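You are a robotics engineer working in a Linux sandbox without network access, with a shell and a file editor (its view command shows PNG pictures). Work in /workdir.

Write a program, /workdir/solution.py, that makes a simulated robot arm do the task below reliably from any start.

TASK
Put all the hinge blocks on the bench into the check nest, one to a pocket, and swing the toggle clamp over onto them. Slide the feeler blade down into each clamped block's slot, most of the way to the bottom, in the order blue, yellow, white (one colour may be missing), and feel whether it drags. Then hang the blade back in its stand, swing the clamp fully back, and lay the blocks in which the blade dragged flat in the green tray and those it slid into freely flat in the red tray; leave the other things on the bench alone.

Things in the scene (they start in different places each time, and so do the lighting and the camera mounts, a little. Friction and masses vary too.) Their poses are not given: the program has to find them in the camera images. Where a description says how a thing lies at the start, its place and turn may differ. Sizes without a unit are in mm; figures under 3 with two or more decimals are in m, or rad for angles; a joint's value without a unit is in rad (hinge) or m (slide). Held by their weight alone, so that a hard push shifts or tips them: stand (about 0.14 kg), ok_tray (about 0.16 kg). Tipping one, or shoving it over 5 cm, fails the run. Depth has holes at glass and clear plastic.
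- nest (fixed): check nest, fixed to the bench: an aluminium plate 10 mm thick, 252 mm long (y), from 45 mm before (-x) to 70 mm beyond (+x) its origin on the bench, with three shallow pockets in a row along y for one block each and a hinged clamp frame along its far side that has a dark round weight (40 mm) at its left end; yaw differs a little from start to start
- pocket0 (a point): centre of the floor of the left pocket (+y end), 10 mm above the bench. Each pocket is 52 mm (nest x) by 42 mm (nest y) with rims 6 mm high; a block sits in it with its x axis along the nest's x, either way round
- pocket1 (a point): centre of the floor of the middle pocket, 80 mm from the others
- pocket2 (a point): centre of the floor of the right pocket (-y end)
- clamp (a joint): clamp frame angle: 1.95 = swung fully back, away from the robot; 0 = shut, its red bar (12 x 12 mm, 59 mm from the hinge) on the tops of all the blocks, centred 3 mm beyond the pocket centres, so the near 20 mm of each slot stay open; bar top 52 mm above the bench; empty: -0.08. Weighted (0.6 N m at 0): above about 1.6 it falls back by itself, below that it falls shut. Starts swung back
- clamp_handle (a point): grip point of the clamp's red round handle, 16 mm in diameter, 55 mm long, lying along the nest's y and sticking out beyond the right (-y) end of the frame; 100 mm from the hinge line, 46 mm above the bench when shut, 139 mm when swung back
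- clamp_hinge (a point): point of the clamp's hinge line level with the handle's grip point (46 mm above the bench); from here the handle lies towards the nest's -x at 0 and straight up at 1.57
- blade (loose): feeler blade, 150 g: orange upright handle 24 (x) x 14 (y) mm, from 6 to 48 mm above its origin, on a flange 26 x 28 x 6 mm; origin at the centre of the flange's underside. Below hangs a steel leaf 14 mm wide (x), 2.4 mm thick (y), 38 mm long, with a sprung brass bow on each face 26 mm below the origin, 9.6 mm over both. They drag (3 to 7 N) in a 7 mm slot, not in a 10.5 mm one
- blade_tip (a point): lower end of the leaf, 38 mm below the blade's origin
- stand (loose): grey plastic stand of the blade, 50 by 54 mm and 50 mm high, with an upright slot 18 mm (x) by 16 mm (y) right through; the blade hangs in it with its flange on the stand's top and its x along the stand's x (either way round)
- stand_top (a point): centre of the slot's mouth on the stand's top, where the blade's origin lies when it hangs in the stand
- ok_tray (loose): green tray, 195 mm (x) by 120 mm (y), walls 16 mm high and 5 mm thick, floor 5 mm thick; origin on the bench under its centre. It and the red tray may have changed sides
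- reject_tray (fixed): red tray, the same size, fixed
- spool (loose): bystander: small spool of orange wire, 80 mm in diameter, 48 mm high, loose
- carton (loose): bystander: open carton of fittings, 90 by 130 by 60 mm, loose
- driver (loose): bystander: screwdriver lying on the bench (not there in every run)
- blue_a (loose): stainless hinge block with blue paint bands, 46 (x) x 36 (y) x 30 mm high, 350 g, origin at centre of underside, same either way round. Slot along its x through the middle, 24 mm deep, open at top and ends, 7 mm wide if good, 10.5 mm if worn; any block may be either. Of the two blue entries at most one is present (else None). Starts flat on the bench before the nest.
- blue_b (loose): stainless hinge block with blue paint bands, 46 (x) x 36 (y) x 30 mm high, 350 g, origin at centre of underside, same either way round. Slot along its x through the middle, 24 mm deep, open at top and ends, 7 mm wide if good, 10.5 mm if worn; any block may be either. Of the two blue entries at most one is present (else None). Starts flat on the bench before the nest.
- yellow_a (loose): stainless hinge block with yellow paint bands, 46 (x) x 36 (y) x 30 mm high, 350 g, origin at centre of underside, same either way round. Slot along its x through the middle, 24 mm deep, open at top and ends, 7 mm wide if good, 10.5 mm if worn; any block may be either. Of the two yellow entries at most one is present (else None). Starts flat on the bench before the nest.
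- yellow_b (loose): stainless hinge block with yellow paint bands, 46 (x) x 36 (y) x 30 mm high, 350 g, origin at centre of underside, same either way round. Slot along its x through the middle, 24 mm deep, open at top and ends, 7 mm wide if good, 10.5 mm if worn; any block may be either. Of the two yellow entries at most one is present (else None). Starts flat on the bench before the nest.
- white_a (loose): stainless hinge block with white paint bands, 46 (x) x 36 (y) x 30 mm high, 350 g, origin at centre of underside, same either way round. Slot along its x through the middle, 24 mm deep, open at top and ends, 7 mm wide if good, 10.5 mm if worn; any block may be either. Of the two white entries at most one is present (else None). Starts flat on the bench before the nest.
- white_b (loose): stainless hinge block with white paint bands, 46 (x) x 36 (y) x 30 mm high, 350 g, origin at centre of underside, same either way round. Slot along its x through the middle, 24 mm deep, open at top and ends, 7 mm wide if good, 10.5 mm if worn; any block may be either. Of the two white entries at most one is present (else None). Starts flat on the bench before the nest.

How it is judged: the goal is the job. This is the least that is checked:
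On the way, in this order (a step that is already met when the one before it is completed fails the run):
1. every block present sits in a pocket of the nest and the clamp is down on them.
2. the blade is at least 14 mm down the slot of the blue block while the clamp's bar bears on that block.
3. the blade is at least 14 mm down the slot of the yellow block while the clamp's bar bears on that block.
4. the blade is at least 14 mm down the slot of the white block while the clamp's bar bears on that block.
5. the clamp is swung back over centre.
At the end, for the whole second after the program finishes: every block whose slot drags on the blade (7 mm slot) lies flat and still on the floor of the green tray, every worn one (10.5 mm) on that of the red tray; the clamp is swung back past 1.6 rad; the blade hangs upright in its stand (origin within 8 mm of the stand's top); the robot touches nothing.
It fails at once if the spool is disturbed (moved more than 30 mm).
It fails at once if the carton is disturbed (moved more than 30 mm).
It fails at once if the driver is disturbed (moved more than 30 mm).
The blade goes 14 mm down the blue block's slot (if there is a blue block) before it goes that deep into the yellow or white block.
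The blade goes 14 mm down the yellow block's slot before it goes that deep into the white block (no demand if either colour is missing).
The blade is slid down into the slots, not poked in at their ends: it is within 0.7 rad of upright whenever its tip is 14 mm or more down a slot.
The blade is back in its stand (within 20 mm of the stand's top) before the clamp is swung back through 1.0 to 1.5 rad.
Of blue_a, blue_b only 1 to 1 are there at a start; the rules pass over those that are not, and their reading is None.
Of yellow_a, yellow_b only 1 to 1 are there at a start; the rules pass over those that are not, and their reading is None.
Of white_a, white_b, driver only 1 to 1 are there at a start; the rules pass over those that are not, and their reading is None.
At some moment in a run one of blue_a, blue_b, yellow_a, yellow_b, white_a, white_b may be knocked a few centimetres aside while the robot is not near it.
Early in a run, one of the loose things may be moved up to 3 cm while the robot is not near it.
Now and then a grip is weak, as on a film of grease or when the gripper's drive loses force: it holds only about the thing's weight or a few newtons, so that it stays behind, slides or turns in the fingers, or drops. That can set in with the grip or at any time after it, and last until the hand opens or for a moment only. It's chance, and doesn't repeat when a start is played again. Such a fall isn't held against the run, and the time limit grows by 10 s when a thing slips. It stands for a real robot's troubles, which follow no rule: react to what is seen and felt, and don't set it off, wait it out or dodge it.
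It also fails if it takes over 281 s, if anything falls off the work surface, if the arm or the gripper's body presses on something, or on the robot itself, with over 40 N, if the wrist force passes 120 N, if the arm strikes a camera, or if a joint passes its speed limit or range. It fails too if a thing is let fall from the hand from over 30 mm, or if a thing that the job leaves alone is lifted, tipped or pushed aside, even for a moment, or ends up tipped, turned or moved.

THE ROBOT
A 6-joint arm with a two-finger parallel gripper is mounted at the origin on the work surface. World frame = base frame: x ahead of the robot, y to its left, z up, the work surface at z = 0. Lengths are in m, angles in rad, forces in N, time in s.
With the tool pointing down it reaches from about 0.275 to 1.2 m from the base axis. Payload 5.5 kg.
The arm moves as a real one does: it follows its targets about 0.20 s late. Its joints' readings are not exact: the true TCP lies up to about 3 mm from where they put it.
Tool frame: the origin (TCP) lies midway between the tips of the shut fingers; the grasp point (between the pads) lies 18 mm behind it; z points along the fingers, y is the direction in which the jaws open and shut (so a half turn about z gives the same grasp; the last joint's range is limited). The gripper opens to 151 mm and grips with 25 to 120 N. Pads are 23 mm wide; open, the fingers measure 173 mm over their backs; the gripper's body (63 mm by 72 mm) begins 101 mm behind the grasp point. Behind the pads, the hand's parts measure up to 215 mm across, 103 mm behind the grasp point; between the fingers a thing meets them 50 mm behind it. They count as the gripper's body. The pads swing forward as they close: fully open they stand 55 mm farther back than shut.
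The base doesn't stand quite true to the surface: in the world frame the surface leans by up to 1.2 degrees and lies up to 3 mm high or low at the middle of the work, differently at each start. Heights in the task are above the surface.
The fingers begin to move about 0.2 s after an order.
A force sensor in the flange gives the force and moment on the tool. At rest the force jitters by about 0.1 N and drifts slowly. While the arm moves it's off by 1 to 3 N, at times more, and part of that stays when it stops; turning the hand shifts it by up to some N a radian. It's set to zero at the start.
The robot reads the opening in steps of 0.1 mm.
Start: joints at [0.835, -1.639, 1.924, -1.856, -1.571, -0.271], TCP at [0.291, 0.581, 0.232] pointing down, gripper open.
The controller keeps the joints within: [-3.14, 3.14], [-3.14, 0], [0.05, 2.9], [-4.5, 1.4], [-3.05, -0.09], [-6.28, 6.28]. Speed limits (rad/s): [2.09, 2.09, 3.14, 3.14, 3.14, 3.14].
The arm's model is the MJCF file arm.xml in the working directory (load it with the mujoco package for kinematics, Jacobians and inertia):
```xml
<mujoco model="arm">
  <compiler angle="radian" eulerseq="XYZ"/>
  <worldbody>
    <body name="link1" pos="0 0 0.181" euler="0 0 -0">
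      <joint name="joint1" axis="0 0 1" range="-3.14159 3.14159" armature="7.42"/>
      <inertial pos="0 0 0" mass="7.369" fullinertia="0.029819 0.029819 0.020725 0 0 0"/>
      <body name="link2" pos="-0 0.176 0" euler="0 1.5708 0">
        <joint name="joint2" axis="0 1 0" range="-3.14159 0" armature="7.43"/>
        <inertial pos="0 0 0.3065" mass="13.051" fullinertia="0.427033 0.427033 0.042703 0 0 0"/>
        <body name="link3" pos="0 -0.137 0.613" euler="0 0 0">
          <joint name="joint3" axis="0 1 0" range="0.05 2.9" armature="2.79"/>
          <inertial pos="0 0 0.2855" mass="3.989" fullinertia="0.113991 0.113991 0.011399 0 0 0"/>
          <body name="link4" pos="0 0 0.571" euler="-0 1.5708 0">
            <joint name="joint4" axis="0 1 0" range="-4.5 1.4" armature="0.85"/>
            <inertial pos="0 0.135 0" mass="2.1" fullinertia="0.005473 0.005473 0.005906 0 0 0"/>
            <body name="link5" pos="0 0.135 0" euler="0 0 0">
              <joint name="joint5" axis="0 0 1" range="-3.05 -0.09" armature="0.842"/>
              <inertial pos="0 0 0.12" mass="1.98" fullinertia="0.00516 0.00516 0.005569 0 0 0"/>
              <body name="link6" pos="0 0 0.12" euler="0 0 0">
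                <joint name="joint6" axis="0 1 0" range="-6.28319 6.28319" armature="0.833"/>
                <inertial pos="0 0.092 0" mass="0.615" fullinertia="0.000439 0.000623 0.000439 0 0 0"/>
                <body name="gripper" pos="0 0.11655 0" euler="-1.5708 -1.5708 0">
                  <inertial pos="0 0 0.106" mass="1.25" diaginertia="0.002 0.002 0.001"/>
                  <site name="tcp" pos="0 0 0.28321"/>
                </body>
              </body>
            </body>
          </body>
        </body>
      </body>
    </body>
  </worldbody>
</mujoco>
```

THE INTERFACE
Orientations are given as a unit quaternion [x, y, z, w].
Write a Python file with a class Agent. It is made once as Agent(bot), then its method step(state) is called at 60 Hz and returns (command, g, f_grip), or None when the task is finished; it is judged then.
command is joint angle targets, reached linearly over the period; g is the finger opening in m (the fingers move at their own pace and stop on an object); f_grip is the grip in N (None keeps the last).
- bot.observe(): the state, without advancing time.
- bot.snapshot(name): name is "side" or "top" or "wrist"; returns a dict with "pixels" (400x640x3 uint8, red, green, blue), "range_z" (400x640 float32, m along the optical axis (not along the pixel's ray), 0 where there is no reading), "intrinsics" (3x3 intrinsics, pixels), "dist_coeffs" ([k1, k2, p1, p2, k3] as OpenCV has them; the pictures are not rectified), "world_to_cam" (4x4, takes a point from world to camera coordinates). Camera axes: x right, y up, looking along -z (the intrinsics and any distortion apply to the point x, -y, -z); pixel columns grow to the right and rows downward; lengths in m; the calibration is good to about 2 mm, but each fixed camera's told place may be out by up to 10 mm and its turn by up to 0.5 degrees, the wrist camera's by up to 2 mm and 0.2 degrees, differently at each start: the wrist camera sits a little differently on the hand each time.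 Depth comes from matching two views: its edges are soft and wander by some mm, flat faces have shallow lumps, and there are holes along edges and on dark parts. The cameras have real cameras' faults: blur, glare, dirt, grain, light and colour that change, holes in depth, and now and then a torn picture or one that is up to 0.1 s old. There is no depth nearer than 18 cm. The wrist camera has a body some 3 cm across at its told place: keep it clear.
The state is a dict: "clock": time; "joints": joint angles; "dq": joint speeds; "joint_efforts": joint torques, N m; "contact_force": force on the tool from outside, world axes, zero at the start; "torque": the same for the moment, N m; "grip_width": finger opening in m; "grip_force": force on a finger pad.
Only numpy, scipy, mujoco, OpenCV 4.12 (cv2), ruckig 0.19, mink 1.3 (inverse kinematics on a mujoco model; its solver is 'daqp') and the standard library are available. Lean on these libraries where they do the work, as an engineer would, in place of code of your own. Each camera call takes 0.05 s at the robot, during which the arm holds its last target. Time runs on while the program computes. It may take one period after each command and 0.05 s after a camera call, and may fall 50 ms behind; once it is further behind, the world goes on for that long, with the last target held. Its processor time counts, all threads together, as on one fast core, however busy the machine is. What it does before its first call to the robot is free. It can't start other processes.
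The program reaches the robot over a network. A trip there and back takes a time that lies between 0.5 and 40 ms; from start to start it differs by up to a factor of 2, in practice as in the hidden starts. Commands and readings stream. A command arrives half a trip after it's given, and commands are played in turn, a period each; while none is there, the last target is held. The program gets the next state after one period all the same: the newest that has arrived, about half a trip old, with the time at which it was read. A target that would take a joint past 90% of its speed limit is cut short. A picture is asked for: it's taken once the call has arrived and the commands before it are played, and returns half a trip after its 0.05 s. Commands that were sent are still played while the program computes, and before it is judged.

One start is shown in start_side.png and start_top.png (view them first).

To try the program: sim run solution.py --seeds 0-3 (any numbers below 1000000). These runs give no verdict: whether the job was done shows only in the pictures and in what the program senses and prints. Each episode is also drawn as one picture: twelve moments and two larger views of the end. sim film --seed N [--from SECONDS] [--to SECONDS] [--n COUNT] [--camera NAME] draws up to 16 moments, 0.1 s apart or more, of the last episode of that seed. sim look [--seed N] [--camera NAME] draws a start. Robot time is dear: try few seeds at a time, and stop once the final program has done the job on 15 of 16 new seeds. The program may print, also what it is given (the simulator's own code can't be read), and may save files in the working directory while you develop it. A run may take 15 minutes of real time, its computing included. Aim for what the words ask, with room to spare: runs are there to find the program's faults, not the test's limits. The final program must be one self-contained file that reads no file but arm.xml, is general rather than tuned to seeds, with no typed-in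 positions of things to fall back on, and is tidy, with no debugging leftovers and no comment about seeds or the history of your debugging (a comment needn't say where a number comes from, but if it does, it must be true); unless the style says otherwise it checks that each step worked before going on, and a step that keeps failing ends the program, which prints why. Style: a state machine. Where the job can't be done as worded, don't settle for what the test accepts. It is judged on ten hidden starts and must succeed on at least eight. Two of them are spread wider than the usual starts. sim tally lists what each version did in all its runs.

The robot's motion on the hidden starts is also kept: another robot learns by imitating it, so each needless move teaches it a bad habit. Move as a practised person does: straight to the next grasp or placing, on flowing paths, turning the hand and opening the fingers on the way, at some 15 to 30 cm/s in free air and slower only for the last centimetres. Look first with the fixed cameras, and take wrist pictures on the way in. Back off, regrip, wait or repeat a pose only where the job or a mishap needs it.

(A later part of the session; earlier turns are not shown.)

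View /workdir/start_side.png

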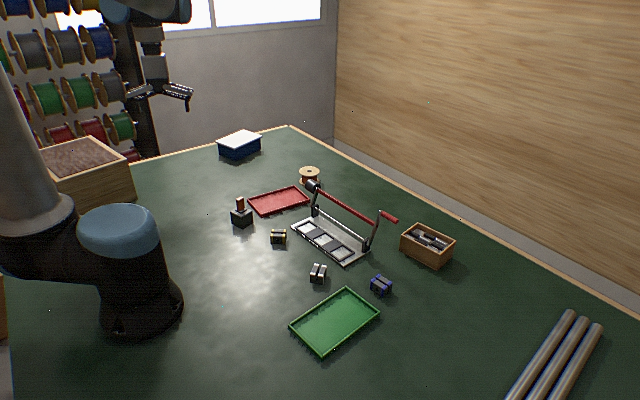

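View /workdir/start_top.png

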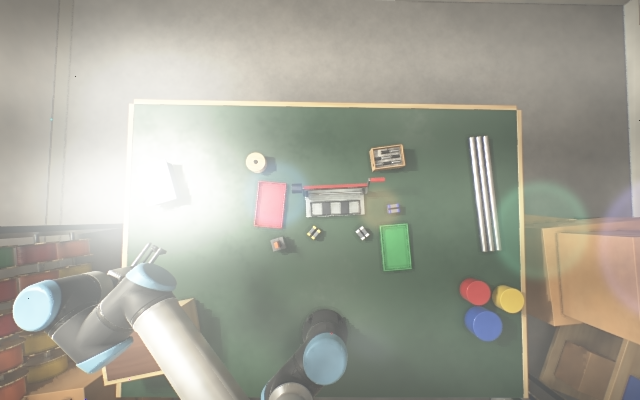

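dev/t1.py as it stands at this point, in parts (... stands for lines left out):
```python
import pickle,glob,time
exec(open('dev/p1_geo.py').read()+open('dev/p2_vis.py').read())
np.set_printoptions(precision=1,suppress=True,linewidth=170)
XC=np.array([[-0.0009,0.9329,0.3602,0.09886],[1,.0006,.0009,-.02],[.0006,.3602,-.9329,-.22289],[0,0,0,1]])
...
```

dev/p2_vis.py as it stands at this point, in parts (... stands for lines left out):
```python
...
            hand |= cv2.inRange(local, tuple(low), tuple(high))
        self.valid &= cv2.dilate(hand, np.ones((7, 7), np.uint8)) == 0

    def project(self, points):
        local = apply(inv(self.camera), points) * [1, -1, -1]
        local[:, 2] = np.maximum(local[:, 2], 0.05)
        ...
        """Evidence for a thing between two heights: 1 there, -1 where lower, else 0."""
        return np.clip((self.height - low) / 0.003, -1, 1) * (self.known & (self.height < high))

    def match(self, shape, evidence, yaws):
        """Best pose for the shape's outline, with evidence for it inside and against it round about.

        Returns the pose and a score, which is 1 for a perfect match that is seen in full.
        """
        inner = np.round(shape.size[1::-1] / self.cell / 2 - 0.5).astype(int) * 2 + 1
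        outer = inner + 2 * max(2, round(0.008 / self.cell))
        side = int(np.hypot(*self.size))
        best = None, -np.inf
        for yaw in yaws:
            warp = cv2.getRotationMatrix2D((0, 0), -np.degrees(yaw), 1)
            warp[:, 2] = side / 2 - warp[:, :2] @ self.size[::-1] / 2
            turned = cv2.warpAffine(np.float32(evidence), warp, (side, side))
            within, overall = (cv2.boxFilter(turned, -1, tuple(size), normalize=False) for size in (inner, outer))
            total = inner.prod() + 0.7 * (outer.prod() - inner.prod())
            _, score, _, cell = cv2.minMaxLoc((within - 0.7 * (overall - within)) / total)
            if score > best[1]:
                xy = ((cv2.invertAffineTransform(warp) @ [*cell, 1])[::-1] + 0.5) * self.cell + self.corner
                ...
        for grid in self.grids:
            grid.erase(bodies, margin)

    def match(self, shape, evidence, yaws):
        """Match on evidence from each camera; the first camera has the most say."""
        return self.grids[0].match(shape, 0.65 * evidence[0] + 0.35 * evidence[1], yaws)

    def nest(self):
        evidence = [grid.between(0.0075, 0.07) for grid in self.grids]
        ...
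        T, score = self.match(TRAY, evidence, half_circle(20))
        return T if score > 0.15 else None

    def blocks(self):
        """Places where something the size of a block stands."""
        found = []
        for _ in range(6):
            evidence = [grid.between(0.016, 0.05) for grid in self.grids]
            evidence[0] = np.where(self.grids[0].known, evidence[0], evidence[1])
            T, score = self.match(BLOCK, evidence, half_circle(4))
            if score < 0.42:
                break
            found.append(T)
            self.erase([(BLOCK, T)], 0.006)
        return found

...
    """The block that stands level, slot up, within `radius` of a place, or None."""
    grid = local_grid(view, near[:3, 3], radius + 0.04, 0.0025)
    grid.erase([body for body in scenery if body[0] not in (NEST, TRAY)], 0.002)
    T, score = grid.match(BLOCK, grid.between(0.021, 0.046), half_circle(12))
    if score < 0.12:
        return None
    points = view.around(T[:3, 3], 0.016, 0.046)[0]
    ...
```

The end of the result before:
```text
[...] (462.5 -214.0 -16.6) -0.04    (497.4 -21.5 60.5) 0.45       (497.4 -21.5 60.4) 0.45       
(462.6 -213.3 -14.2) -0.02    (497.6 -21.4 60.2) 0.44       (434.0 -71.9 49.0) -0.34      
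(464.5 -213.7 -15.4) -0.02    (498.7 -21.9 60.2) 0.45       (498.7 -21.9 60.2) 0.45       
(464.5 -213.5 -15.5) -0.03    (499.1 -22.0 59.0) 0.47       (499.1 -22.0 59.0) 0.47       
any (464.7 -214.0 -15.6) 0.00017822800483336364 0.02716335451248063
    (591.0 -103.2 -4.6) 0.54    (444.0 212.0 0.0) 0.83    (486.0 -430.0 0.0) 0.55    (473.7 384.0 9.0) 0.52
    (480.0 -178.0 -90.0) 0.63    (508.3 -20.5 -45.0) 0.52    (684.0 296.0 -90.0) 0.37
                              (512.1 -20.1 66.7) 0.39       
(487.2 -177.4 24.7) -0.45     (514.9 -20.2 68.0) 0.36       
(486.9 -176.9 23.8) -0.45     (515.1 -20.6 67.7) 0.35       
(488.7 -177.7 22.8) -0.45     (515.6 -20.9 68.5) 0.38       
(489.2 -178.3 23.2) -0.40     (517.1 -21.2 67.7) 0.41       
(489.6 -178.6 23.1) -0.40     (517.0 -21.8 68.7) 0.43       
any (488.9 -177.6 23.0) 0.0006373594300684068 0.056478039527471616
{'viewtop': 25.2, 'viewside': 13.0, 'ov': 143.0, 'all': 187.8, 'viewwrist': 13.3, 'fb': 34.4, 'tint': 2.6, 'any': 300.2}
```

```bash
cd /workdir; python - <<'E'
s=open('dev/p2_vis.py').read()
s=s.replace('''    def match(self, shape, evidence, yaws):
        """Best pose for the shape's outline, with evidence for it inside and against it round about.

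        Returns the pose and a score, which is 1 for a perfect match that is seen in full.
''','''    def match(self, shape, evidence, yaws, radius=np.inf):
        """Best pose for the shape's outline, with evidence for it inside and against it round about.

        Places lose favour towards `radius` from the middle of the grid. Returns the pose and
        a score, which is 1 for a perfect match that is seen in full.
''')
s=s.replace('''        best = None, -np.inf
''','''        offsets = ((np.arange(side, dtype=np.float32) - side / 2) * self.cell / radius) ** 2
        handicap = 0.15 * np.add.outer(offsets, offsets) ** 2
        best = None, -np.inf
''')
s=s.replace("(overall - within)) / total)","(overall - within)) / total - handicap)")
s=s.replace("half_circle(12))\n    if score < 0.12","half_circle(12), radius)\n    if score < 0.05")
s=s.replace('''            evidence = [grid.between(0.016, 0.05) for grid in self.grids]
            evidence[0] = np.where(self.grids[0].known, evidence[0], evidence[1])
            T, score = self.match(BLOCK, evidence, half_circle(4))
            if score < 0.42:''','''            evidence = np.where(self.grids[0].known, *(grid.between(0.016, 0.05) for grid in self.grids))
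            T, score = self.grids[0].match(BLOCK, evidence, half_circle(4))
            if score < 0.4:''')
s=s.replace("self.erase([(BLOCK, T)], 0.006)","self.erase([(BLOCK, T)], 0.0)")
open('dev/p2_vis.py','w').write(s)
E
cat > dev/p3_arm.py <<'E'
# -------------------------------------------------------------------------------- arm

CRUISE, ACCELERATION, JERK = 0.28, 1.0, 7.0
TURN_RADIUS = 0.19      # a turn of 1 rad takes as long as a move of this length
FLANGE_TO_TCP = 0.283
WRIST_TO_TCP = 0.40


def to_coordinates(T):
    """A tool pose as [x, y, z, yaw, tilt about x, tilt about y]; all tilts zero is pointing down."""
    tilt = swing(-UP, T[:3, 2])
    return np.array([*T[:3, 3], yaw_of(turn(-tilt) @ T), *tilt[:2]])


def from_coordinates(c):
    return pose(*c[:3]) @ turn([c[4], c[5], 0]) @ pose(yaw=c[3]) @ DOWN


class Leg:
    """A jerk-limited move; `offset` gives the change of coordinates for progress from 0 to 1."""

    def __init__(self, offset, length, speed):
        request = ruckig.InputParameter(1)
        request.target_position = [length]
        request.max_velocity, request.max_acceleration, request.max_jerk = [speed], [ACCELERATION], [JERK]
        self.trajectory = ruckig.Trajectory(1)
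        ruckig.Ruckig(1).calculate(request, self.trajectory)
        self.offset, self.length, self.time = offset, length, 0.0

    @classmethod
    def straight(cls, change, speed=CRUISE):
        length = max(np.linalg.norm(change[:3]), TURN_RADIUS * np.linalg.norm(change[3:]), 1e-6)
        return cls(lambda progress: progress * change, length, speed)

    @property
    def remaining(self):
        return self.trajectory.duration - self.time

    @property
    def progress(self):
        return self.trajectory.at_time(min(self.time, self.trajectory.duration))[0][0] / self.length


class Arm:
    """Adds up overlapping legs into one flowing path, and keeps track of what the arm feels."""

    def __init__(self):
        model = mujoco.MjModel.from_xml_path('arm.xml')
        self.commanded, self.measured = mink.Configuration(model), mink.Configuration(model)
        self.task = mink.FrameTask('tcp', 'site', position_cost=1.0, orientation_cost=0.3)
        speeds = {f'joint{k + 1}': 0.85 * limit for k, limit in enumerate((2.09, 2.09, 3.14, 3.14, 3.14, 3.14))}
        self.limits = [mink.ConfigurationLimit(model), mink.VelocityLimit(model, speeds)]
        self.bench = np.eye(4)
        self.base, self.legs, self.pace = None, [], 1.0
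        self.wrenches = deque(maxlen=12)
        self.opening, self.grip = 0.151, 40.0

    def sense(self, state):
        self.state, self.width = state, state['grip_width']
        self.measured.update(state['joints'])
        self.tool = inv(self.bench) @ self.measured.get_transform_frame_to_world('tcp', 'site').as_matrix()
        self.actual = to_coordinates(self.tool)
        self.wrenches.append(np.r_[state['contact_force'], state['torque']])
        if self.base is None:
            self.commanded.update(state['joints'])
            self.base = self.actual.copy()

    def wrench(self, samples):
        return np.mean(list(self.wrenches)[-samples:], axis=0)

    @property
    def now(self):
        return self.base + sum(leg.offset(leg.progress) for leg in self.legs)

    @property
    def goal(self):
        return self.base + sum(leg.offset(1.0) for leg in self.legs)

    @property
    def remaining(self):
        return max((leg.remaining for leg in self.legs), default=0.0)

    def add(self, leg):
        self.legs.append(leg)
        return leg

    def head_for(self, T, speed=CRUISE, keep_height=False):
        change = to_coordinates(T) - self.goal
        if keep_height:
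            change[Z] = 0
        return self.add(Leg.straight(change, speed))

    def head_for_height(self, z, speed=CRUISE):
        return self.add(Leg.straight(np.eye(6)[Z] * (z - self.goal[Z]), speed))

    def halt(self):
        self.base, self.legs, self.pace = self.now, [], 1.0

    def relevel(self, plane):
        """Tilt and lift the bench frame onto a measured plane without a jump in the path."""
        change = pose(z=plane[2]) @ turn([plane[1], -plane[0], 0])
        now = self.now
        self.base = self.base + to_coordinates(inv(change) @ from_coordinates(now)) - now
        self.bench = self.bench @ change

    def command(self):
        for leg in self.legs:
            leg.time += DT * self.pace
        self.base = self.base + sum(leg.offset(1.0) for leg in self.legs if leg.remaining <= 0)
        self.legs = [leg for leg in self.legs if leg.remaining > 0]
        self.task.set_target(mink.SE3.from_matrix(self.bench @ from_coordinates(self.now)))
        velocity = mink.solve_ik(self.commanded, [self.task], DT, 'daqp', 1e-8, limits=self.limits)
        self.commanded.integrate_inplace(velocity, DT)
        return self.commanded.q.copy(), self.opening, self.grip


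def clear_height(obstacles, start, end, hang):
    """Lowest TCP height at which the hand, with a load hanging below it, passes from start to end."""
    along = end[:2] - start[:2]
    relative = obstacles[:, :2] - start[:2]
    share = np.clip(relative @ along / max(along @ along, 1e-9), 0, 1)
    aside = np.linalg.norm(relative - share[:, None] * along, axis=1)
    tips = obstacles[aside < 0.046, 2].max(initial=0.0) + hang
    links = obstacles[aside < 0.075, 2].max(initial=0.0) - 0.03
    return max(tips, links) + 0.012


def hand_gap(tool, closed, opened, obstacles):
    """Least distance from the bench and the obstacles to a hand that closes at this pose."""
    body = (-32, 32, -50, 50, -290, -119), (80, 118, -38, -2, -242, -204)
    hand = Shape(*hand_boxes(opened), *hand_boxes(closed + 0.001), *body)
    lowest = apply(tool, [(x, y, -setback(closed)) for x in (-0.012, 0.012) for y in (-0.04, 0.04)])[:, 2].min()
    near = obstacles[np.linalg.norm(obstacles - tool[:3, 3], axis=1) < 0.12 + 0.2 * (1 + tool[2, 2])]
    return min(lowest, hand.gap(tool, near).min(initial=0.1))


def awkwardness(tool, yaw):
    """Cost of bringing the hand from a yaw to this pose; high if the wrist nears the base."""
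    wrist = tool[:2, 3] - WRIST_TO_TCP * tool[:2, 2]
    own_yaw = to_coordinates(tool)[3]
    return (abs(own_yaw - yaw) + 0.6 * abs(own_yaw) + 100 * max(0.0, 0.3 - np.linalg.norm(wrist)))


def hand_across(jaws, along, pitch_limit):
    """Tool orientation with its jaws on one axis, pointing as nearly `along` as the limit allows."""
    plumb = np.cross(jaws, np.cross(-UP, jaws))
    plumb /= np.linalg.norm(plumb)
    pitch = np.clip(np.arctan2(np.cross(plumb, along) @ jaws, plumb @ along), -pitch_limit, pitch_limit)
    fingers = turn(pitch * jaws)[:3, :3] @ plumb
    T = np.eye(4)
    T[:3, :3] = np.c_[np.cross(jaws, fingers), jaws, fingers]
    return T


E
cat > dev/p4_job.py <<'E'
# -------------------------------------------------------------------------------- job

COLOURS = {'blue': 0.4, 'yellow': -0.35, 'white': -0.04}      # in gauging order, with their tints
MAX_SETBACKS = 4        # of one kind with one thing
HOVER = 0.03            # the last picture is taken about this far above a grasp or a placing
LEAF_X = -14 * MM       # where the leaf enters the slots, from the pocket centres
STROKE = 20.5 * MM      # depth of the leaf's tip in a slot that is 24 mm deep
DRAG_LIMIT = 1.7        # N; a good slot drags with 3 N or more
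TRAY_PLACES = [pose(x * MM, 0, TRAY_FLOOR) for x in (-58, 0, 58)]


class Setback(Exception):
    """A step did not work; what was learnt is in the scene, and the machine chooses anew."""


class Abort(Exception):
    """The job cannot be finished."""


@dataclass(eq=False)
class Thing:
    """A block or the blade. `place` is 'bench', 'hand', 'lost', or where it has been put."""
    shape: Shape
    pose: np.ndarray
    place: str = 'bench'
    colour: str = 'unseen'
    tints: list = field(default_factory=list)
    drags: bool | None = None

    @property
    def name(self):
        return 'blade' if self.shape is BLADE else f'{self.colour} block'

    @property
    def tray(self):
        return 'green' if self.drags else 'red'


@dataclass
class Grasp:
    tool: np.ndarray
    width: float
    opening: float
    cost: float


class Scene:
    """What is known about the things on the bench."""

    def __init__(self, nest, stand):
        self.nest, self.clamp, self.stand = nest, CLAMP_BACK, stand
        self.blade = Thing(BLADE, stand @ STAND_TOP, 'stand')
        self.blocks, self.trays, self.trays_seen = [], {}, set()
        self.bystanders = np.zeros((0, 3))

    def bodies(self, *left_out):
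        """All known things but those in the hand, the lost ones and those left out."""
        bodies = [*nest_bodies(self.nest, self.clamp), (STAND, self.stand), *((TRAY, T) for T in self.trays.values())]
        bodies += [(thing.shape, thing.pose) for thing in (self.blade, *self.blocks)
                   if thing.place not in ('hand', 'lost') and thing not in left_out]
        return [(shape, T) for shape, T in bodies if not any(T is other or shape is other for other in left_out)]

    def obstacles(self, *left_out):
        return np.vstack([self.bystanders, *(apply(T, shape.samples) for shape, T in self.bodies(*left_out))])

    def pocket_of(self, T):
        """The pocket in which a block at this pose is seated, or None."""
        for k, pocket in enumerate(POCKETS):
            local = inv(self.nest @ pocket) @ T
            if (np.abs(local[:2, 3]).max() < 0.009 and abs(local[2, 3]) < 0.003 and lean_of(T) < 0.06
                    and abs(wrap(yaw_of(local), np.pi)) < 0.25):
                return k
        return None

    def note_block(self, block, T, view):
        block.pose, block.place = T, 'bench'
        if self.pocket_of(T) is not None:
            block.place = 'pocket'
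        for name, tray in self.trays.items():
            if (lean_of(T) < 0.06 and abs(T[2, 3] - TRAY_FLOOR) < 0.003
                    and np.all(np.abs((inv(tray) @ T)[:2, 3]) < TRAY.size[:2] / 2)):
                block.place = name
        tint = block_tint(view, T)
        if tint is not None:
            block.tints.append(tint)
        if all(other.drags is None for other in self.blocks):
            self.name_colours()

    def name_colours(self):
        seen = [block for block in self.blocks if block.tints]
        misfit = np.subtract.outer([np.mean(block.tints) for block in seen], list(COLOURS.values())) ** 2
        for row, column in zip(*linear_sum_assignment(misfit)):
            seen[row].colour = list(COLOURS)[column]

    def in_gauging_order(self):
        return sorted(self.blocks, key=lambda block: [*COLOURS, 'unseen'].index(block.colour))

    def pocket_for(self, block):
        """The free pocket that makes the carrying and the blade's round the shortest."""
        blocks, pockets = self.in_gauging_order(), [self.nest @ pocket for pocket in POCKETS]

        def length(choice):
            if any(b.place == 'pocket' and self.pocket_of(b.pose) != k for b, k in zip(blocks, choice)):
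                return np.inf
            stops = [self.stand, *(pockets[k] for k in choice), self.stand]
            return (sum(distance(a, b) for a, b in zip(stops, stops[1:]))
                    + 2 * sum(distance(b.pose, pockets[k]) for b, k in zip(blocks, choice))
                    + sum(distance(b.pose, pockets[k]) < 0.05 for b in blocks for k in choice[blocks.index(block):][:1]
                          if b.place == 'bench'))

        return min(itertools.permutations(range(3), len(blocks)), key=length)[blocks.index(block)]

    def tray_place_for(self, block, near):
        """The free place in a block's tray that is nearest to a pose, in the tray's frame."""
        tray = self.trays[block.tray]
        others = np.vstack([np.ones((1, 3))] + [apply(b.pose, BLOCK.samples) for b in self.blocks if b.place != 'hand'])
        room = Shape((-23, 23, -38, 38, 0, 50))
        places = TRAY_PLACES + [pose(x * MM, y * MM, TRAY_FLOOR) for x in (-62, -30, 0, 30, 62) for y in (-14, 14)]

        def cost(k):
            crowding = max(0.0, 0.005 - room.gap(tray @ places[k], others).min())
            return 1000 * crowding + (k >= len(TRAY_PLACES)) + distance(tray @ places[k], near)

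        return places[min(range(len(places)), key=cost)]

    def free_spot(self, near):
        """The nearest place on the bench before the nest with room for the tilted hand."""
        obstacles = self.obstacles()
        spots = [self.nest @ pose(x, y) for x in np.arange(-0.22, -0.07, 0.02) for y in np.arange(-0.2, 0.21, 0.02)]

        def cost(spot):
            room = np.linalg.norm(obstacles[:, :2] - spot[:2, 3], axis=1).min()
            return 10 * max(0.0, 0.075 - room) + distance(spot, near)

        return min(spots, key=cost)


class Agent:
    """The state machine. Each state is a generator that yields once per control period."""

    def __init__(self, bot):
        self.bot, self.arm = bot, Arm()
        self.rays, self.scene = {}, None
        self.camera_in_tool = None
        self.camera_offsets = []
        self.overview_shift = np.eye(4)
        self.held, self.in_hand, self.held_width = None, None, 0.0
        self.approached = self.checked = False
        self.setbacks = Counter()
        self.machine = self.run()

    def step(self, state):
        self.arm.sense(state)
        if next(self.machine, 'done') == 'done':
            return None
        return self.arm.command()

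    def say(self, text):
        print(f'{self.arm.state["clock"]:6.1f} s  {text}')

    # ---- the machine

    def run(self):
        try:
            while transition := self.next_state():
                state, *things = transition
                title = ' '.join([state.__name__, *(thing.name for thing in things)])
                self.say(title)
                try:
                    yield from state(*things)
                except Setback as setback:
                    self.say(f'setback: {setback}')
                    self.setbacks[title] += 1
                    if self.setbacks[title] > MAX_SETBACKS:
                        raise Abort(f'{title} keeps failing: {setback}')
                    yield from self.brake()
            self.say('finished: ' + ', '.join(f'{b.name} in the {b.place} tray' for b in self.scene.blocks))
        except Abort as reason:
            self.say(f'giving up: {reason}')
            yield from self.brake()

    def next_state(self):
        """The transitions: the state that the scene calls for, with the thing it works on."""
        scene = self.scene
        if scene is None:
            return self.survey,
        if not self.approached:
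            return self.approach,
        blade = scene.blade
        ungauged = [block for block in scene.in_gauging_order() if block.drags is None]
        if ungauged:
            misplaced = [block for block in scene.blocks if block.place != 'pocket']
        else:
            misplaced = [block for block in scene.blocks if block.place != block.tray]
        ready_to_gauge = ungauged and not misplaced and scene.clamp != CLAMP_BACK

        if self.held is blade:
            upright = lean_of(DOWN @ self.in_hand) < 0.3 and abs(self.in_hand[1, 1]) > 0.9
            return (self.gauge, ungauged[0]) if ready_to_gauge and upright else (self.hang_blade,)
        if self.held:
            if lean_of(DOWN @ self.in_hand) > 0.35:
                return self.set_upright, self.held
            return (self.seat if ungauged else self.lay_in_tray), self.held
        if blade.place == 'lost':
            return self.search, blade
        if ready_to_gauge or blade.place != 'stand':
            return self.take_blade,
        if scene.clamp != CLAMP_BACK:
            return self.open_clamp,
        if misplaced:
            block = min(misplaced, key=self.effort_to_pick)
            return (self.search if block.place == 'lost' else self.pick), block
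        if ungauged:
            return self.shut_clamp,
        return None if self.checked else (self.final_check,)

    def effort_to_pick(self, block):
        if block.place == 'lost':
            return -1.0
        grasp = self.plan_grasp(block)
        return distance(block.pose, self.arm.tool) + 0.02 * grasp.cost if grasp else 10.0

    # ---- states

    def survey(self):
        """Find everything roughly with the fixed cameras."""
        self.arm.opening = 0.06
        overview = Overview([self.look('top'), self.look('side')])
        nest = overview.nest()
        if nest is None:
            raise Setback('the nest is not to be seen')
        overview.erase(nest_bodies(nest, CLAMP_BACK), 0.012)
        stand = overview.stand()
        if stand is None:
            raise Setback('the stand is not to be seen')
        overview.erase([(STAND, stand)], 0.006)
        scene = Scene(nest, stand)
        scene.trays = {'green': overview.tray(red=False), 'red': overview.tray(red=True)}
        if any(T is None for T in scene.trays.values()):
            raise Setback('a tray is not to be seen')
        scene.bystanders = overview.tall_points()
        scene.blocks = [Thing(BLOCK, T) for T in overview.blocks() if (inv(nest) @ T)[0, 3] < 0.08][:3]
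        if not scene.blocks:
            raise Setback('no block is to be seen')
        self.scene = scene
        yield

    def approach(self):
        """Set off for the blocks, and put the rough scene right with a wrist picture on the way."""
        arm, scene = self.arm, self.scene
        middle = np.mean([block.pose[:2, 3] for block in scene.blocks], axis=0)
        first = min(scene.blocks, key=lambda block: distance(block.pose, arm.tool))
        over = scene.nest @ pose(-0.11, (inv(scene.nest) @ first.pose)[1, 3], 0.2) @ DOWN
        leg = arm.head_for(over)
        yield from self.until(lambda: leg.remaining < 0.7)
        view = self.look('wrist', relevel=True)
        rough = scene.nest
        T, _ = (grid := local_grid(view, apply(rough, NEST.centre), 0.19, 0.004)).match(
            NEST, grid.between(0.005, 0.02), yaw_of(rough) + np.array([-0.08, -0.04, 0, 0.04, 0.08]), 0.05)
        scene.nest = T
        yield from self.wait(0.05)
        if not self.refit_nest(view, (4, 4, 3, 2, 1)):
            scene.nest = rough
            raise Setback('the nest is not where it seemed to be')
        self.overview_shift = pose(*(scene.nest - rough)[:2, 3])
        scene.trays = {name: self.overview_shift @ T for name, T in scene.trays.items()}
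        scene.bystanders = apply(self.overview_shift, scene.bystanders)
        for thing in (*scene.blocks, scene.blade):
            thing.pose = self.overview_shift @ thing.pose
        scene.stand = self.overview_shift @ scene.stand
        self.approached = True
        for block in list(scene.blocks):
            yield from self.wait(0.05)
            if not self.resight(view, block, 0.04) and self.is_bare(view, block.pose):
                scene.blocks.remove(block)
        yield from self.wait(0.05)
        self.discover(view, pose(*middle))

    def pick(self, block):
        scene = self.scene
        self.arm.opening = 0.056
        grasp = self.plan_grasp(block)
        above = self.upright(grasp.tool if grasp else block.pose @ DOWN)
        above[2, 3] = block.pose[2, 3] + BLOCK_HEIGHT + HOVER
        yield from self.travel(above)
        view = self.look('wrist')
        if not self.resight(view, block, 0.045, any_way_up=True):
            block.place = 'lost'
            raise Setback(f'the {block.name} is not where it was')
        if block.place == ('pocket' if any(other.drags is None for other in scene.blocks) else block.tray):
            return
        for other in scene.blocks:
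            if other is not block and other.place == 'bench' and distance(other.pose, block.pose) < 0.11:
                self.resight(view, other, 0.04)
        yield from self.take(block, 60)

    def seat(self, block):
        """Carry the block to a pocket and lower it in."""
        scene = self.scene
        pocket = POCKETS[scene.pocket_for(block)]
        yield from self.travel(self.tool_for(scene.nest @ pocket @ pose(z=HOVER + 0.01)))
        view = self.look('wrist')
        self.refit_held(view)
        self.refit_nest(view)
        if lean_of(DOWN @ self.in_hand) > 0.35:
            raise Setback('the block has turned in the fingers')
        shortfall = yield from self.lower(self.tool_for(scene.nest @ pocket), 0.009)
        if shortfall > 0.0038:
            raise Setback(f'the block met something {shortfall / MM:.0f} mm above the pocket floor')
        view = yield from self.release(0.052)
        self.resight(view, block, 0.02, any_way_up=True)
        if block.place != 'pocket':
            raise Setback('the block does not sit in its pocket')
        for other in scene.blocks:
            other.drags = None
        yield from self.lift_off()

    def shut_clamp(self):
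        yield from self.swing_clamp(0.0)

    def open_clamp(self):
        yield from self.swing_clamp(CLAMP_BACK)

    def take_blade(self):
        scene, blade = self.scene, self.scene.blade
        self.arm.opening = 0.04
        grasp = self.plan_grasp(blade)
        above = self.upright(grasp.tool if grasp else blade.pose @ DOWN)
        above[2, 3] = apply(blade.pose, BLADE.corners)[:, 2].max() + HOVER
        yield from self.travel(above)
        view = self.look('wrist')
        if not self.sight_blade(view, 0.05):
            blade.place = 'lost'
            raise Setback('the blade is not where it was')
        yield from self.take(blade, 60)

    def gauge(self, block):
        """Slide the leaf down the near end of the slot and up again, and feel the drag."""
        arm, scene = self.arm, self.scene
        yield from self.travel(self.tool_over_slot(block, -0.02))
        view = self.look('wrist')
        self.refit_held(view)
        if not self.refit_seated(view, block):
            block.place = 'lost'
            raise Setback(f'the {block.name} is not in its pocket')
        if lean_of(DOWN @ self.in_hand) > 0.3:
            raise Setback('the blade has turned in the fingers')
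        mouth = self.tool_over_slot(block, 0.0)
        arm.head_for(mouth, keep_height=True)
        leg = arm.head_for_height(mouth[2, 3] - 0.004, 0.05)
        yield from self.until(lambda: leg.remaining < 0.15)
        zero = arm.wrench(12)
        felt = []
        for depth, speed in ((STROKE, 0.02), (0.009, 0.025)):
            arm.head_for_height(mouth[2, 3] - depth, speed)
            while arm.legs or (depth == STROKE and arm.actual[Z] > arm.goal[Z] + 0.0007):
                push = arm.wrench(3) - zero
                felt.append((mouth[2, 3] - arm.actual[Z], arm.wrench(1)[Z] - zero[Z]))
                if push[Z] > 14:
                    yield from self.back_off(mouth[2, 3] + 0.02)
                    raise Setback(f'the leaf was stopped {felt[-1][0] / MM:.0f} mm down the slot')
                self.give_way(push, arm.tool[:3, 1], FLANGE_TO_TCP + 0.04, 0.00025)
                yield from self.tick()
        depths, forces = np.transpose(felt)
        bows_in, going_down = depths > 0.015, np.arange(len(depths)) < np.argmax(depths)
        down, up = (np.median(forces[bows_in & way]) for way in (going_down, ~going_down))
        drag = (down - up) / 2
        block.drags = bool(drag > DRAG_LIMIT)
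        self.say(f'{block.name}: drag {drag:.1f} N ({down:.1f} down, {up:.1f} up), for the {block.tray} tray')

    def hang_blade(self):
        scene = self.scene
        yield from self.travel(self.tool_for(scene.stand @ STAND_TOP @ pose(z=LEAF + 0.018)))
        view = self.look('wrist')
        self.refit_held(view)
        self.refit_stand(view)
        shortfall = yield from self.lower(self.tool_for(scene.stand @ STAND_TOP), LEAF + 0.003)
        if shortfall > 0.005:
            raise Setback(f'the blade met something {shortfall / MM:.0f} mm above its place')
        view = yield from self.release(self.held_width + 0.024)
        if not self.sight_blade(view, 0.02) or scene.blade.place != 'stand':
            scene.blade.place = 'bench'
            raise Setback('the blade does not hang in its stand')
        yield from self.lift_off()

    def lay_in_tray(self, block):
        scene, name = self.scene, block.tray
        place = scene.tray_place_for(block, self.arm.tool)
        above = place @ pose(z=HOVER + 0.005)
        leg = yield from self.set_off(self.tool_for(scene.trays[name] @ above))
        if name not in scene.trays_seen:
            yield from self.until(lambda: leg.remaining < 0.6)
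            self.refit_tray(self.look('wrist'), name, 0.06)
        yield from self.arrive(self.tool_for(scene.trays[name] @ above))
        view = self.look('wrist')
        self.refit_held(view)
        if not self.refit_tray(view, name, 0.0 if name in scene.trays_seen else 0.06):
            raise Setback(f'the {name} tray is not where it seemed to be')
        for other in scene.blocks:
            if other.place == name:
                self.resight(view, other, 0.04)
        place = scene.tray_place_for(block, self.arm.tool)
        shortfall = yield from self.lower(self.tool_for(scene.trays[name] @ place), 0.005)
        if shortfall > 0.007:
            raise Setback(f'the block met something {shortfall / MM:.0f} mm above the tray floor')
        view = yield from self.release(0.052)
        self.resight(view, block, 0.02, any_way_up=True)
        if block.place != name:
            raise Setback('the block does not lie flat in its tray')
        yield from self.lift_off()

    def final_check(self):
        """Lift the hand clear and see with the fixed cameras that the blocks are still in place."""
        self.arm.head_for_height(max(self.arm.goal[Z], 0.1))
        yield from self.until(lambda: not self.arm.legs)
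        view = self.look('top')
        for block in self.scene.blocks:
            T = inv(self.overview_shift) @ block.pose
            heights = view.around(T[:3, 3], 0.025)[0][:, 2]
            if view.share_seen(BLOCK, T) > 0.8 and np.mean(heights > 0.02) < 0.12:
                block.place = 'bench'
                raise Setback(f'the {block.name} has moved')
        self.checked = True

    def search(self, thing):
        """Look for a lost thing from higher up, from another side at each try."""
        scene, arm = self.scene, self.arm
        arm.opening = 0.09
        tries = self.setbacks[f'search {thing.name}']
        x, y = ((-0.05, 0), (-0.14, 0), (-0.05, 0.12), (-0.05, -0.12), (0.06, 0))[tries]
        yield from self.travel(pose(thing.pose[0, 3] + x, thing.pose[1, 3] + y, 0.19) @ DOWN)
        view = self.look('wrist')
        self.refit_nest(view)
        if not (self.sight_blade(view, 0.3) if thing is scene.blade else self.resight(view, thing, 0.3, True)):
            raise Setback(f'the {thing.name} is not to be seen')

    def set_upright(self, block):
        """Turn a toppled block towards slot up, as far as the hand can tilt, and set it on the bench."""
        spot = self.scene.free_spot(self.arm.tool)
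        turned = self.arm.tool @ self.in_hand
        if lean_of(DOWN @ self.in_hand) > 1.2:
            jaws = self.arm.tool[:3, 1]
            turned = min((turn(jaws * sign * np.pi / 2) @ turned for sign in (-1, 1)),
                         key=lambda T: lean_of(T @ inv(self.in_hand) @ DOWN))
        else:
            turned = turn(swing(turned[:3, 2], UP)) @ turned
        top = turned[:3, np.argmax(np.abs(turned[2, :3]))]
        turned = turn(swing(top * np.sign(top[2]), UP)) @ turned
        turned[:3, 3] -= apply(turned, BLOCK.centre) * [1, 1, 0] + apply(turned, BLOCK.corners)[:, 2].min() * UP
        tool = self.easiest([spot @ pose(yaw=k * np.pi / 4) @ turned @ inv(self.in_hand) for k in range(8)])
        yield from self.travel(pose(z=HOVER) @ tool)
        yield from self.lower(tool, 0.006)
        yield from self.release(self.held_width + 0.018)
        yield from self.lift_off()

    # ---- handling

    def plan_grasp(self, thing):
        """The easiest grasp that leaves room for the fingers, or None."""
        if thing is self.scene.blade:
            core, centre, depths = BLADE_HANDLE, (0, 0, 26 * MM), (0.014, 0.009, 0.004, 0.0)
            obstacles = np.vstack([self.scene.obstacles(thing), apply(thing.pose, BLADE_FLANGE.samples)])
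        else:
            core, centre, depths = BLOCK_BODY, BLOCK.centre, (0.005, 0.0, -0.004)
            obstacles = self.scene.obstacles(thing)
        options = []
        for axis, sign in itertools.product((Y, X), (1, -1)):
            jaws = sign * thing.pose[:3, axis]
            if abs(jaws[2]) > 0.75:
                continue
            for limit in (0.8, 0.55):
                tool = hand_across(jaws, -thing.pose[:3, 2], limit)
                lean = lean_of(DOWN @ inv(tool) @ thing.pose)
                for (k, depth), slack in itertools.product(enumerate(depths), (0.02, 0.01)):
                    tool[:3, 3] = apply(thing.pose, centre) + depth * tool[:3, 2]
                    cost = (awkwardness(tool, self.arm.goal[3]) + 4 * (axis == X) + 3 * lean + 6 * abs(jaws[2])
                            + k + 0.8 * (slack < 0.02))
                    options.append(Grasp(tool.copy(), core.size[axis], core.size[axis] + slack, cost))
        return next((grasp for grasp in sorted(options, key=lambda grasp: grasp.cost)
                     if hand_gap(grasp.tool, grasp.width, grasp.opening, obstacles) > 0.002), None)

    def take(self, thing, force):
        """From above a thing that has just been sighted, go down and grip it."""
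        arm = self.arm
        grasp = self.plan_grasp(thing)
        if grasp is None:
            raise Setback(f'there is no room for the fingers round the {thing.name}')
        arm.opening = grasp.opening
        yield from self.reach(grasp.tool)
        arm.opening, arm.grip = 0.0, force
        yield from self.fingers_stop()
        if abs(arm.width - grasp.width) > 0.004:
            arm.opening = grasp.opening + 0.01
            yield from self.fingers_stop()
            yield from self.lift_off()
            raise Setback(f'the fingers closed to {arm.width / MM:.0f} mm on the {thing.name}')
        self.in_hand = inv(grasp.tool) @ thing.pose
        self.held, self.held_width, thing.place = thing, arm.width, 'hand'
        if lean_of(thing.pose) > 0.3:
            arm.head_for_height(arm.goal[Z] + 0.06)

    def reach(self, tool):
        """Line the open fingers up with a grasp and slide them in along their length."""
        arm = self.arm
        change = to_coordinates(tool) - arm.goal
        if np.linalg.norm(change[4:]) > 0.1:
            yield from self.travel(tool @ pose(z=-0.05))
            leg = arm.head_for(tool, 0.08)
        else:
            side_step = arm.head_for(tool, keep_height=True)
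            yield from self.until(lambda: side_step.remaining < 0.3)
            leg = arm.head_for_height(tool[2, 3], 0.15)
        zero = arm.wrench(8)
        while leg.remaining > 0:
            if arm.wrench(2)[Z] - zero[Z] > 12:
                yield from self.back_off(arm.actual[Z] + 0.04)
                raise Setback('the fingers ran into something')
            yield from self.tick()

    def lower(self, tool, slow):
        """Lower the load until it rests, slowly over the last stretch; returns how far short it stopped."""
        arm, z = self.arm, tool[2, 3]
        zero = arm.wrench(10)
        side_step = arm.head_for(tool, keep_height=True)
        yield from self.until(lambda: side_step.remaining < 0.3)
        stages = [(z + slow, 0.1), (z + 0.004, 0.04), (z - 0.005, 0.015)]
        while stages or arm.legs or arm.actual[Z] > arm.goal[Z] + 0.001:
            if stages and arm.remaining < 0.16:
                arm.head_for_height(*stages.pop(0))
            if arm.wrench(3)[Z] - zero[Z] > 4.5:
                arm.halt()
                arm.base[Z] = arm.actual[Z]
                break
            yield from self.tick()
        return arm.actual[Z] - z

    def release(self, opening):
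        """Open the fingers, and take a picture as they come clear."""
        arm, thing = self.arm, self.held
        thing.pose, thing.place, self.held = arm.tool @ self.in_hand, 'bench', None
        arm.opening = opening
        yield from self.until(lambda: arm.width > opening - 0.005, 1.5)
        return self.look('wrist')

    def lift_off(self):
        """Draw the open fingers back along their length."""
        arm = self.arm
        leg = arm.head_for(from_coordinates(arm.goal) @ pose(z=-0.04))
        if np.linalg.norm(arm.goal[4:]) > 0.1:
            yield from self.until(lambda: leg.remaining < 0.15)

    def swing_clamp(self, end):
        """Grip the handle from above and lead it round the hinge."""
        arm, scene = self.arm, self.scene
        start = scene.clamp
        arm.opening = 0.04
        handle = (clamp_pose(scene.nest, start) @ HANDLE_POINT)[:3, 3]
        tool = self.easiest([pose(*handle, yaw_of(scene.nest) + side * np.pi / 2) @ DOWN for side in (-1, 1)])
        yield from self.travel(pose(z=HOVER + 0.008) @ tool)
        T = self.sight_handle(self.look('wrist'))
        if scene.clamp != start:
            raise Setback('the clamp is not as it was left')
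        tool[:3, 3] = (T @ HANDLE_POINT)[:3, 3] - 0.02 * UP
        yield from self.reach(tool)
        arm.opening, arm.grip = 0.0, 25
        zero = arm.wrench(6)
        yield from self.fingers_stop()
        gripped = abs(arm.width - 0.016) < 0.004
        if gripped:
            gripped = yield from self.lead_handle(start, end, zero)
        arm.opening = 0.04
        yield from self.until(lambda: arm.width > 0.034, 1.5)
        scene.clamp = end
        if not gripped:
            yield from self.back_off(0.19)
            yield from self.wait(0.5)
        self.sight_handle(self.look('wrist'))
        yield from self.lift_off()
        if scene.clamp != end:
            raise Setback('the handle got away')

    def lead_handle(self, start, end, zero):
        """Follow the handle's arc, giving way across it; returns whether the grip lasted."""
        arm, nest = self.arm, self.scene.nest
        stop = min(end, CLAMP_BACK - 0.04)

        def point(angle):
            return (clamp_pose(nest, angle) @ HANDLE_POINT)[:3, 3]

        def offset(progress):
            return np.r_[point(start + progress * (stop - start)) - point(start), 0, 0, 0]

        leg = arm.add(Leg(offset, 0.1 * abs(stop - start), 0.12))
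        while leg.remaining > -0.1:
            leg.time += DT * (leg.remaining <= 0)
            if arm.width < 0.012:
                yield from self.brake()
                return False
            self.give_way(arm.wrench(3) - zero, nest[:3, 0], FLANGE_TO_TCP - 0.02, 0.0001)
            yield from self.tick()
        return True

    def give_way(self, wrench, direction, lever, gain):
        """Yield to a sideways force on the tool. It is taken from the moment, which is the quieter."""
        force = np.cross(wrench[3:], self.arm.tool[:3, 2]) @ direction / lever
        self.arm.base[:3] += direction * np.clip(gain * force, -0.004, 0.004) * DT

    def tool_for(self, target):
        """The easier tool pose that brings the load to a pose, either way round."""
        return self.easiest([target @ flip @ inv(self.in_hand) for flip in (np.eye(4), HALF_TURN)])

    def tool_over_slot(self, block, depth):
        local = inv(self.scene.nest) @ block.pose
        yaw = wrap(yaw_of(local), np.pi)
        y = local[1, 3] + (LEAF_X - local[0, 3]) * np.tan(yaw)
        return self.tool_for(self.scene.nest @ pose(LEAF_X, y, local[2, 3] + BLOCK_HEIGHT + LEAF - depth, yaw))

    def easiest(self, tools):
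        def cost(tool):
            crowded = tool[2, 2] > -0.9 and hand_gap(tool, 0.03, 0.05, self.scene.obstacles()) < 0.001
            return awkwardness(tool, self.arm.goal[3]) + 10 * crowded
        return min(tools, key=cost)

    @staticmethod
    def upright(tool):
        return from_coordinates(to_coordinates(tool) * [1, 1, 1, 1, 0, 0])

    # ---- moving

    def tick(self):
        """One control period, with an eye on the load."""
        yield
        if self.held and self.arm.width < self.held_width - 0.006:
            thing, self.held = self.held, None
            thing.pose, thing.place = self.arm.tool @ self.in_hand, 'bench'
            thing.pose[2, 3] = min(thing.pose[2, 3], 0.01 if thing.shape is BLOCK else 0.05)
            raise Setback(f'the {thing.name} slipped out of the fingers')

    def until(self, condition, timeout=8.0):
        for _ in range(round(timeout / DT)):
            if condition():
                return
            yield from self.tick()

    def wait(self, seconds):
        yield from self.until(lambda: False, seconds)

    def brake(self):
        while self.arm.legs and self.arm.pace > 0:
            self.arm.pace -= DT / 0.25
            yield
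        self.arm.halt()

    def back_off(self, z):
        self.arm.halt()
        self.arm.base[Z] = self.arm.actual[Z]
        self.arm.head_for_height(z)
        yield from self.until(lambda: not self.arm.legs)

    def fingers_stop(self):
        widths = deque(maxlen=5)
        yield from self.wait(0.25)
        yield from self.until(lambda: widths.append(self.arm.width) or len(widths) == 5 and np.ptp(widths) < 0.0003, 2)

    def hang(self):
        """How far the load, or the tilted hand, may reach below the TCP."""
        tilted = 0.04 * (np.linalg.norm(self.arm.goal[4:]) > 0.2)
        if not self.held:
            return tilted
        return tilted + max(0.0, apply(self.in_hand, self.held.shape.corners)[:, 2].max())

    def set_off(self, tool):
        """Rise as high as the way needs, and start across as soon as the hand is clear."""
        arm, target = self.arm, to_coordinates(tool)
        obstacles, start = self.scene.obstacles(), arm.goal
        hang = self.hang() + 0.04 * (np.linalg.norm(target[4:]) > 0.2)
        span = np.linalg.norm((target - start)[:2])
        if span < 0.008 and np.linalg.norm((target - start)[3:]) < 0.1:
            return arm.head_for(tool)
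        needed = clear_height(obstacles, start, target, hang)
        cruise = max(needed + 0.006, target[Z] + min(0.02, 0.2 * span))
        if cruise > start[Z]:
            arm.head_for_height(cruise)
        nearby = start + (target - start) * min(1.0, 0.04 / max(span, 1e-6))
        needed = max(clear_height(obstacles, start, nearby, hang) - 0.008, needed - 0.04)
        yield from self.until(lambda: arm.now[Z] >= needed)
        return arm.head_for(tool, keep_height=True)

    def arrive(self, tool):
        """Curve down to a pose; returns when the hand is straight above it, while it may still sink."""
        arm, target = self.arm, to_coordinates(tool)
        obstacles, hang = self.scene.obstacles(), self.hang()
        arm.head_for(tool, keep_height=True)
        descent = Leg.straight(np.eye(6)[Z] * (target[Z] - arm.goal[Z]), 0.2)
        yield from self.until(lambda: arm.remaining < descent.remaining - 0.1)
        yield from self.until(lambda: arm.remaining < 0.15
                              or clear_height(obstacles, arm.now, target, hang) < target[Z] + 0.004)
        arm.add(descent)

        def lined_up():
            error = np.abs(arm.actual - target)
            return np.all(error < [0.0015, 0.0015, 0.02, 0.015, 0.015, 0.015])

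        yield from self.until(lined_up, 2.0)

    def travel(self, tool):
        yield from self.set_off(tool)
        yield from self.arrive(tool)

    # ---- seeing

    def look(self, name, relevel=False):
        shot = self.bot.snapshot(name)
        if name not in self.rays:
            self.rays[name] = pixel_rays(shot)
        camera = inv(np.array(shot['world_to_cam']))
        if name != 'wrist':
            return View(shot, self.rays[name], inv(self.arm.bench) @ camera)
        tool = camera @ inv(self.camera_in_tool)
        camera = tool @ pose(y=-np.mean(self.camera_offsets or [0.0])) @ self.camera_in_tool
        view = View(shot, self.rays[name], inv(self.arm.bench) @ camera)
        if relevel:
            self.arm.relevel(view.plane)
            view = View(shot, self.rays[name], inv(self.arm.bench) @ camera)
        view.hide_hand(view.camera @ inv(camera) @ tool, self.arm.width)
        return view

    def scenery(self, view, *left_out):
        load = [(self.held.shape, view.tool @ self.in_hand)] if self.held and self.held not in left_out else []
        return self.scene.bodies(*left_out) + load

    def refit_nest(self, view, blurs=(3, 2, 1)):
        scene = self.scene
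        if view.share_seen(NEST, scene.nest) < 0.25:
            return False
        patch = Patch(view, NEST, scene.nest, self.scenery(view, NEST), stride=2)
        T = patch.fit(scene.nest, FLAT, blurs)
        if patch.quality(T) < 0.7:
            return False
        scene.nest = T
        return True

    def refit_held(self, view):
        """Measure how the load sits in the hand. The jaws centre it, which calibrates the camera."""
        thing = self.held
        patch = Patch(view, thing.shape, view.tool @ self.in_hand, self.scenery(view, thing), stride=2)
        across = np.argmax(np.abs(self.in_hand[1, :3]))
        T = patch.fit(view.tool @ self.in_hand, (X, Y, Z, RX + across), (3, 2, 1))
        quality = patch.quality(T)
        seen = inv(view.tool) @ T
        change = seen @ inv(self.in_hand)
        self.dbg('held', quality, seen[:3, 3] / MM, self.in_hand[:3, 3] / MM, lean_of(change))
        if quality < 0.6:
            return
        self.camera_offsets.append(np.mean(self.camera_offsets or [0.0]) + apply(seen, thing.shape.centre)[1])
        shift = pose(y=-apply(seen, thing.shape.centre)[1])
        view.shift(view.tool @ shift @ inv(view.tool))
        if lean_of(change) > 0.08 or np.linalg.norm((seen - self.in_hand)[[X, Z], 3]) > 0.003:
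            self.in_hand = shift @ seen

    def resight(self, view, block, radius, any_way_up=False):
        scenery = self.scenery(view, block)
        T = flat_block(view, block.pose, radius, scenery)
        if T is None and any_way_up:
            T = any_pose(view, BLOCK, BLOCK_BODY, block.pose, radius + 0.04, scenery)
        if T is not None:
            self.scene.note_block(block, T, view)
        return T is not None

    def refit_seated(self, view, block):
        patch = Patch(view, BLOCK, block.pose, self.scenery(view, block))
        T = patch.fit(block.pose, FLAT, (2, 1, 0.7))
        self.dbg('seated', patch.quality(T), (inv(block.pose) @ T)[:3, 3] / MM, yaw_of(inv(block.pose) @ T))
        if patch.quality(T) < 0.55:
            return False
        block.pose = T
        return True

    @staticmethod
    def is_bare(view, T):
        heights = view.around(T[:3, 3], 0.015)[0][:, 2]
        return view.share_seen(BLOCK, T) > 0.8 and np.mean(heights > 0.018) < 0.2

    def discover(self, view, near):
        """Add blocks that the fixed cameras have missed."""
        while len(self.scene.blocks) < 3:
            T = flat_block(view, near, 0.3, self.scenery(view))
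            if T is None:
                return
            self.scene.blocks.append(Thing(BLOCK, T))
            self.scene.note_block(self.scene.blocks[-1], T, view)

    def sight_blade(self, view, radius):
        """Find the blade: in its stand if it is there, else any way up."""
        scene, blade = self.scene, self.scene.blade
        if distance(blade.pose, scene.stand) < radius:
            scenery = self.scenery(view, blade, STAND)
            grid = local_grid(view, scene.stand[:3, 3], 0.09, 0.003)
            rough, _ = grid.match(STAND, grid.between(0.042, 0.11), half_circle(12), 0.05)
            patch = Patch(view, STAND_WITH_BLADE, rough, scenery, stride=2)
            stand = patch.fit(min((rough, rough @ QUARTER_TURN, scene.stand), key=patch.cost))
            if patch.quality(stand) > 0.5:
                patch = Patch(view, BLADE, stand @ STAND_TOP, scenery + [(STAND, stand)])
                T = patch.fit(stand @ STAND_TOP, FLAT, (2, 1, 0.7))
                self.dbg('blade', patch.quality(T), (inv(stand) @ T)[:3, 3] / MM, yaw_of(inv(stand) @ T))
                if patch.quality(T) > 0.6:
                    scene.stand, blade.pose, blade.place = stand, T, 'stand'
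                    return True
        T = any_pose(view, BLADE, BLADE_HANDLE, blade.pose, radius + 0.06, self.scenery(view, blade))
        if T is not None:
            blade.pose, blade.place = T, 'bench'
        return T is not None

    def refit_stand(self, view):
        scene = self.scene
        patch = Patch(view, STAND, scene.stand, self.scenery(view, STAND), stride=2)
        T = patch.fit(scene.stand, FLAT, (4, 3, 2, 1))
        self.dbg('stand', patch.quality(T), (inv(scene.stand) @ T)[:3, 3] / MM, yaw_of(inv(scene.stand) @ T))
        if patch.quality(T) > 0.6:
            scene.stand = T

    def refit_tray(self, view, name, radius):
        scene = self.scene
        T = scene.trays[name]
        scenery = self.scenery(view, T)
        if radius:
            grid = local_grid(view, T[:3, 3], radius + 0.12, 0.004)
            grid.erase(scenery, 0.004)
            T, _ = grid.match(TRAY, grid.between(0.0025, 0.02), yaw_of(T) + np.linspace(-0.3, 0.3, 9), radius)
        patch = Patch(view, TRAY, T, scenery, stride=2)
        T = patch.fit(T, FLAT, (4, 3, 1.5))
        self.dbg('tray', patch.quality(T), (inv(scene.trays[name]) @ T)[:3, 3] / MM, yaw_of(inv(scene.trays[name]) @ T))
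        if patch.quality(T) < 0.55:
            return False
        scene.trays[name] = T
        scene.trays_seen.add(name)
        return True

    def sight_handle(self, view):
        """See whether the clamp is shut or back; returns its pose as fitted to the handle."""
        scene = self.scene
        for angle in sorted((0.0, CLAMP_BACK), key=lambda angle: angle != scene.clamp):
            T = clamp_pose(scene.nest, angle)
            patch = Patch(view, HANDLE, T, self.scenery(view, CLAMP) + [(Shape(*CLAMP.boxes[:2]), T)])
            fitted = patch.fit(T, (X, Y, Z), (4, 3, 2, 1))
            self.dbg('handle', angle, patch.quality(fitted), (inv(scene.nest) @ fitted - inv(scene.nest) @ T)[:3, 3] / MM)
            if patch.quality(fitted) > 0.5:
                scene.clamp = angle
                return fitted
        raise Setback('the handle of the clamp is not to be seen')
E
python - <<'E'
s=open('/workdir/dev/p2_vis.py').read()
s=s.replace('''    def project(self''','''    def shift(self, change):
        self.camera = change @ self.camera
        self.points = cv2.transform(self.points, change[:3])

    def project(self''')
s=s.replace('''    def blocks(self):''','''    def tall_points(self):
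        """Tops of whatever stands taller than the blocks and has not been erased."""
        grid = self.grids[0]
        cells = np.argwhere(ndimage.binary_opening(grid.known & (grid.height > 0.042), np.ones((3, 3))))[::3]
        return np.c_[(cells + 0.5) * grid.cell + grid.corner, grid.height[tuple(cells.T)]]

    def blocks(self):''')
open('/workdir/dev/p2_vis.py','w').write(s)
s=open('/workdir/dev/p4_job.py').read()
s=s.replace('''        self.arm.opening = 0.06
        overview''','''        self.arm.opening = 0.06
        self.camera_in_tool = inv(self.arm.tool) @ inv(np.array(self.bot.snapshot('wrist')['world_to_cam']))
        overview''')
open('/workdir/dev/p4_job.py','w').write(s)
E
cat > dev/harness.py <<'E'


# ---- development harness
import pickle, time, traceback, copy
np.set_printoptions(precision=2,suppress=True,linewidth=170)
_Agent=Agent
class _Bot:
    def __init__(s,b,a): s.b=b; s.a=a; s.shots=[]
    def snapshot(s,n):
        d=s.b.snapshot(n); a=s.a
        s.shots.append(dict(d,name=n,st=a.arm.state,bench=a.arm.bench,title=a.title,offs=list(a.camera_offsets),cit=a.camera_in_tool,
            bodies=[(sh.boxes,T) for sh,T in a.scene.bodies()] if a.scene else [],in_hand=a.in_hand if a.held else None))
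        return d
    def observe(s): return s.b.observe()
class Agent(_Agent):
    def __init__(s,bot):
        s.title='';s.log=[];s.lines=[];super().__init__(_Bot(bot,s));s.mem={}
    def say(s,t):
        s.title=t; s.lines.append('%6.1f %s'%(s.arm.state['clock'],t)); super().say(t)
    def dbg(s,*a):
        s.lines.append('       '+' '.join('%.2f'%x if isinstance(x,(float,np.floating)) else str(x) for x in a))
    def step(s,st):
        t=time.process_time()
        try:
            r=super().step(st)
            if r is not None: r=inject(s,st,r)
        except Exception:
            print(traceback.format_exc()); r=None
        s.log.append(dict(st,now=s.arm.now,act=s.arm.actual,cpu=time.process_time()-t,title=s.title,g=s.arm.opening))
        if r is None:
            key='%s_%d'%(TAG,int(abs(s.bot.shots[1]['world_to_cam'][0][3])*1e6)%10000)
            pickle.dump((s.bot.shots,s.log,s.lines),open('/workdir/data/%s.pk'%key,'wb')); print('log',key)
            open('/workdir/data/%s.txt'%key,'w').write('\n'.join(s.lines))
        return r
def inject(s,st,r): return r
E
cat > dev/build.sh <<'E'
#!/bin/bash
# usage: build.sh TAG [inject file]
cd /workdir
cat dev/p1_geo.py dev/p2_vis.py dev/p3_arm.py dev/p4_job.py > dev/full.py
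grep -v 'self\.dbg(' dev/full.py > solution.py
(cat dev/full.py dev/harness.py; echo "TAG='$1'"; [ -n "$2" ] && cat $2) > dev/trial.py
E
chmod +x dev/build.sh; dev/build.sh a; export OPENBLAS_NUM_THREADS=1; python dev/t2.py | head -30; time sim run dev/trial.py --seeds 1; cat data/a_*.txt
```

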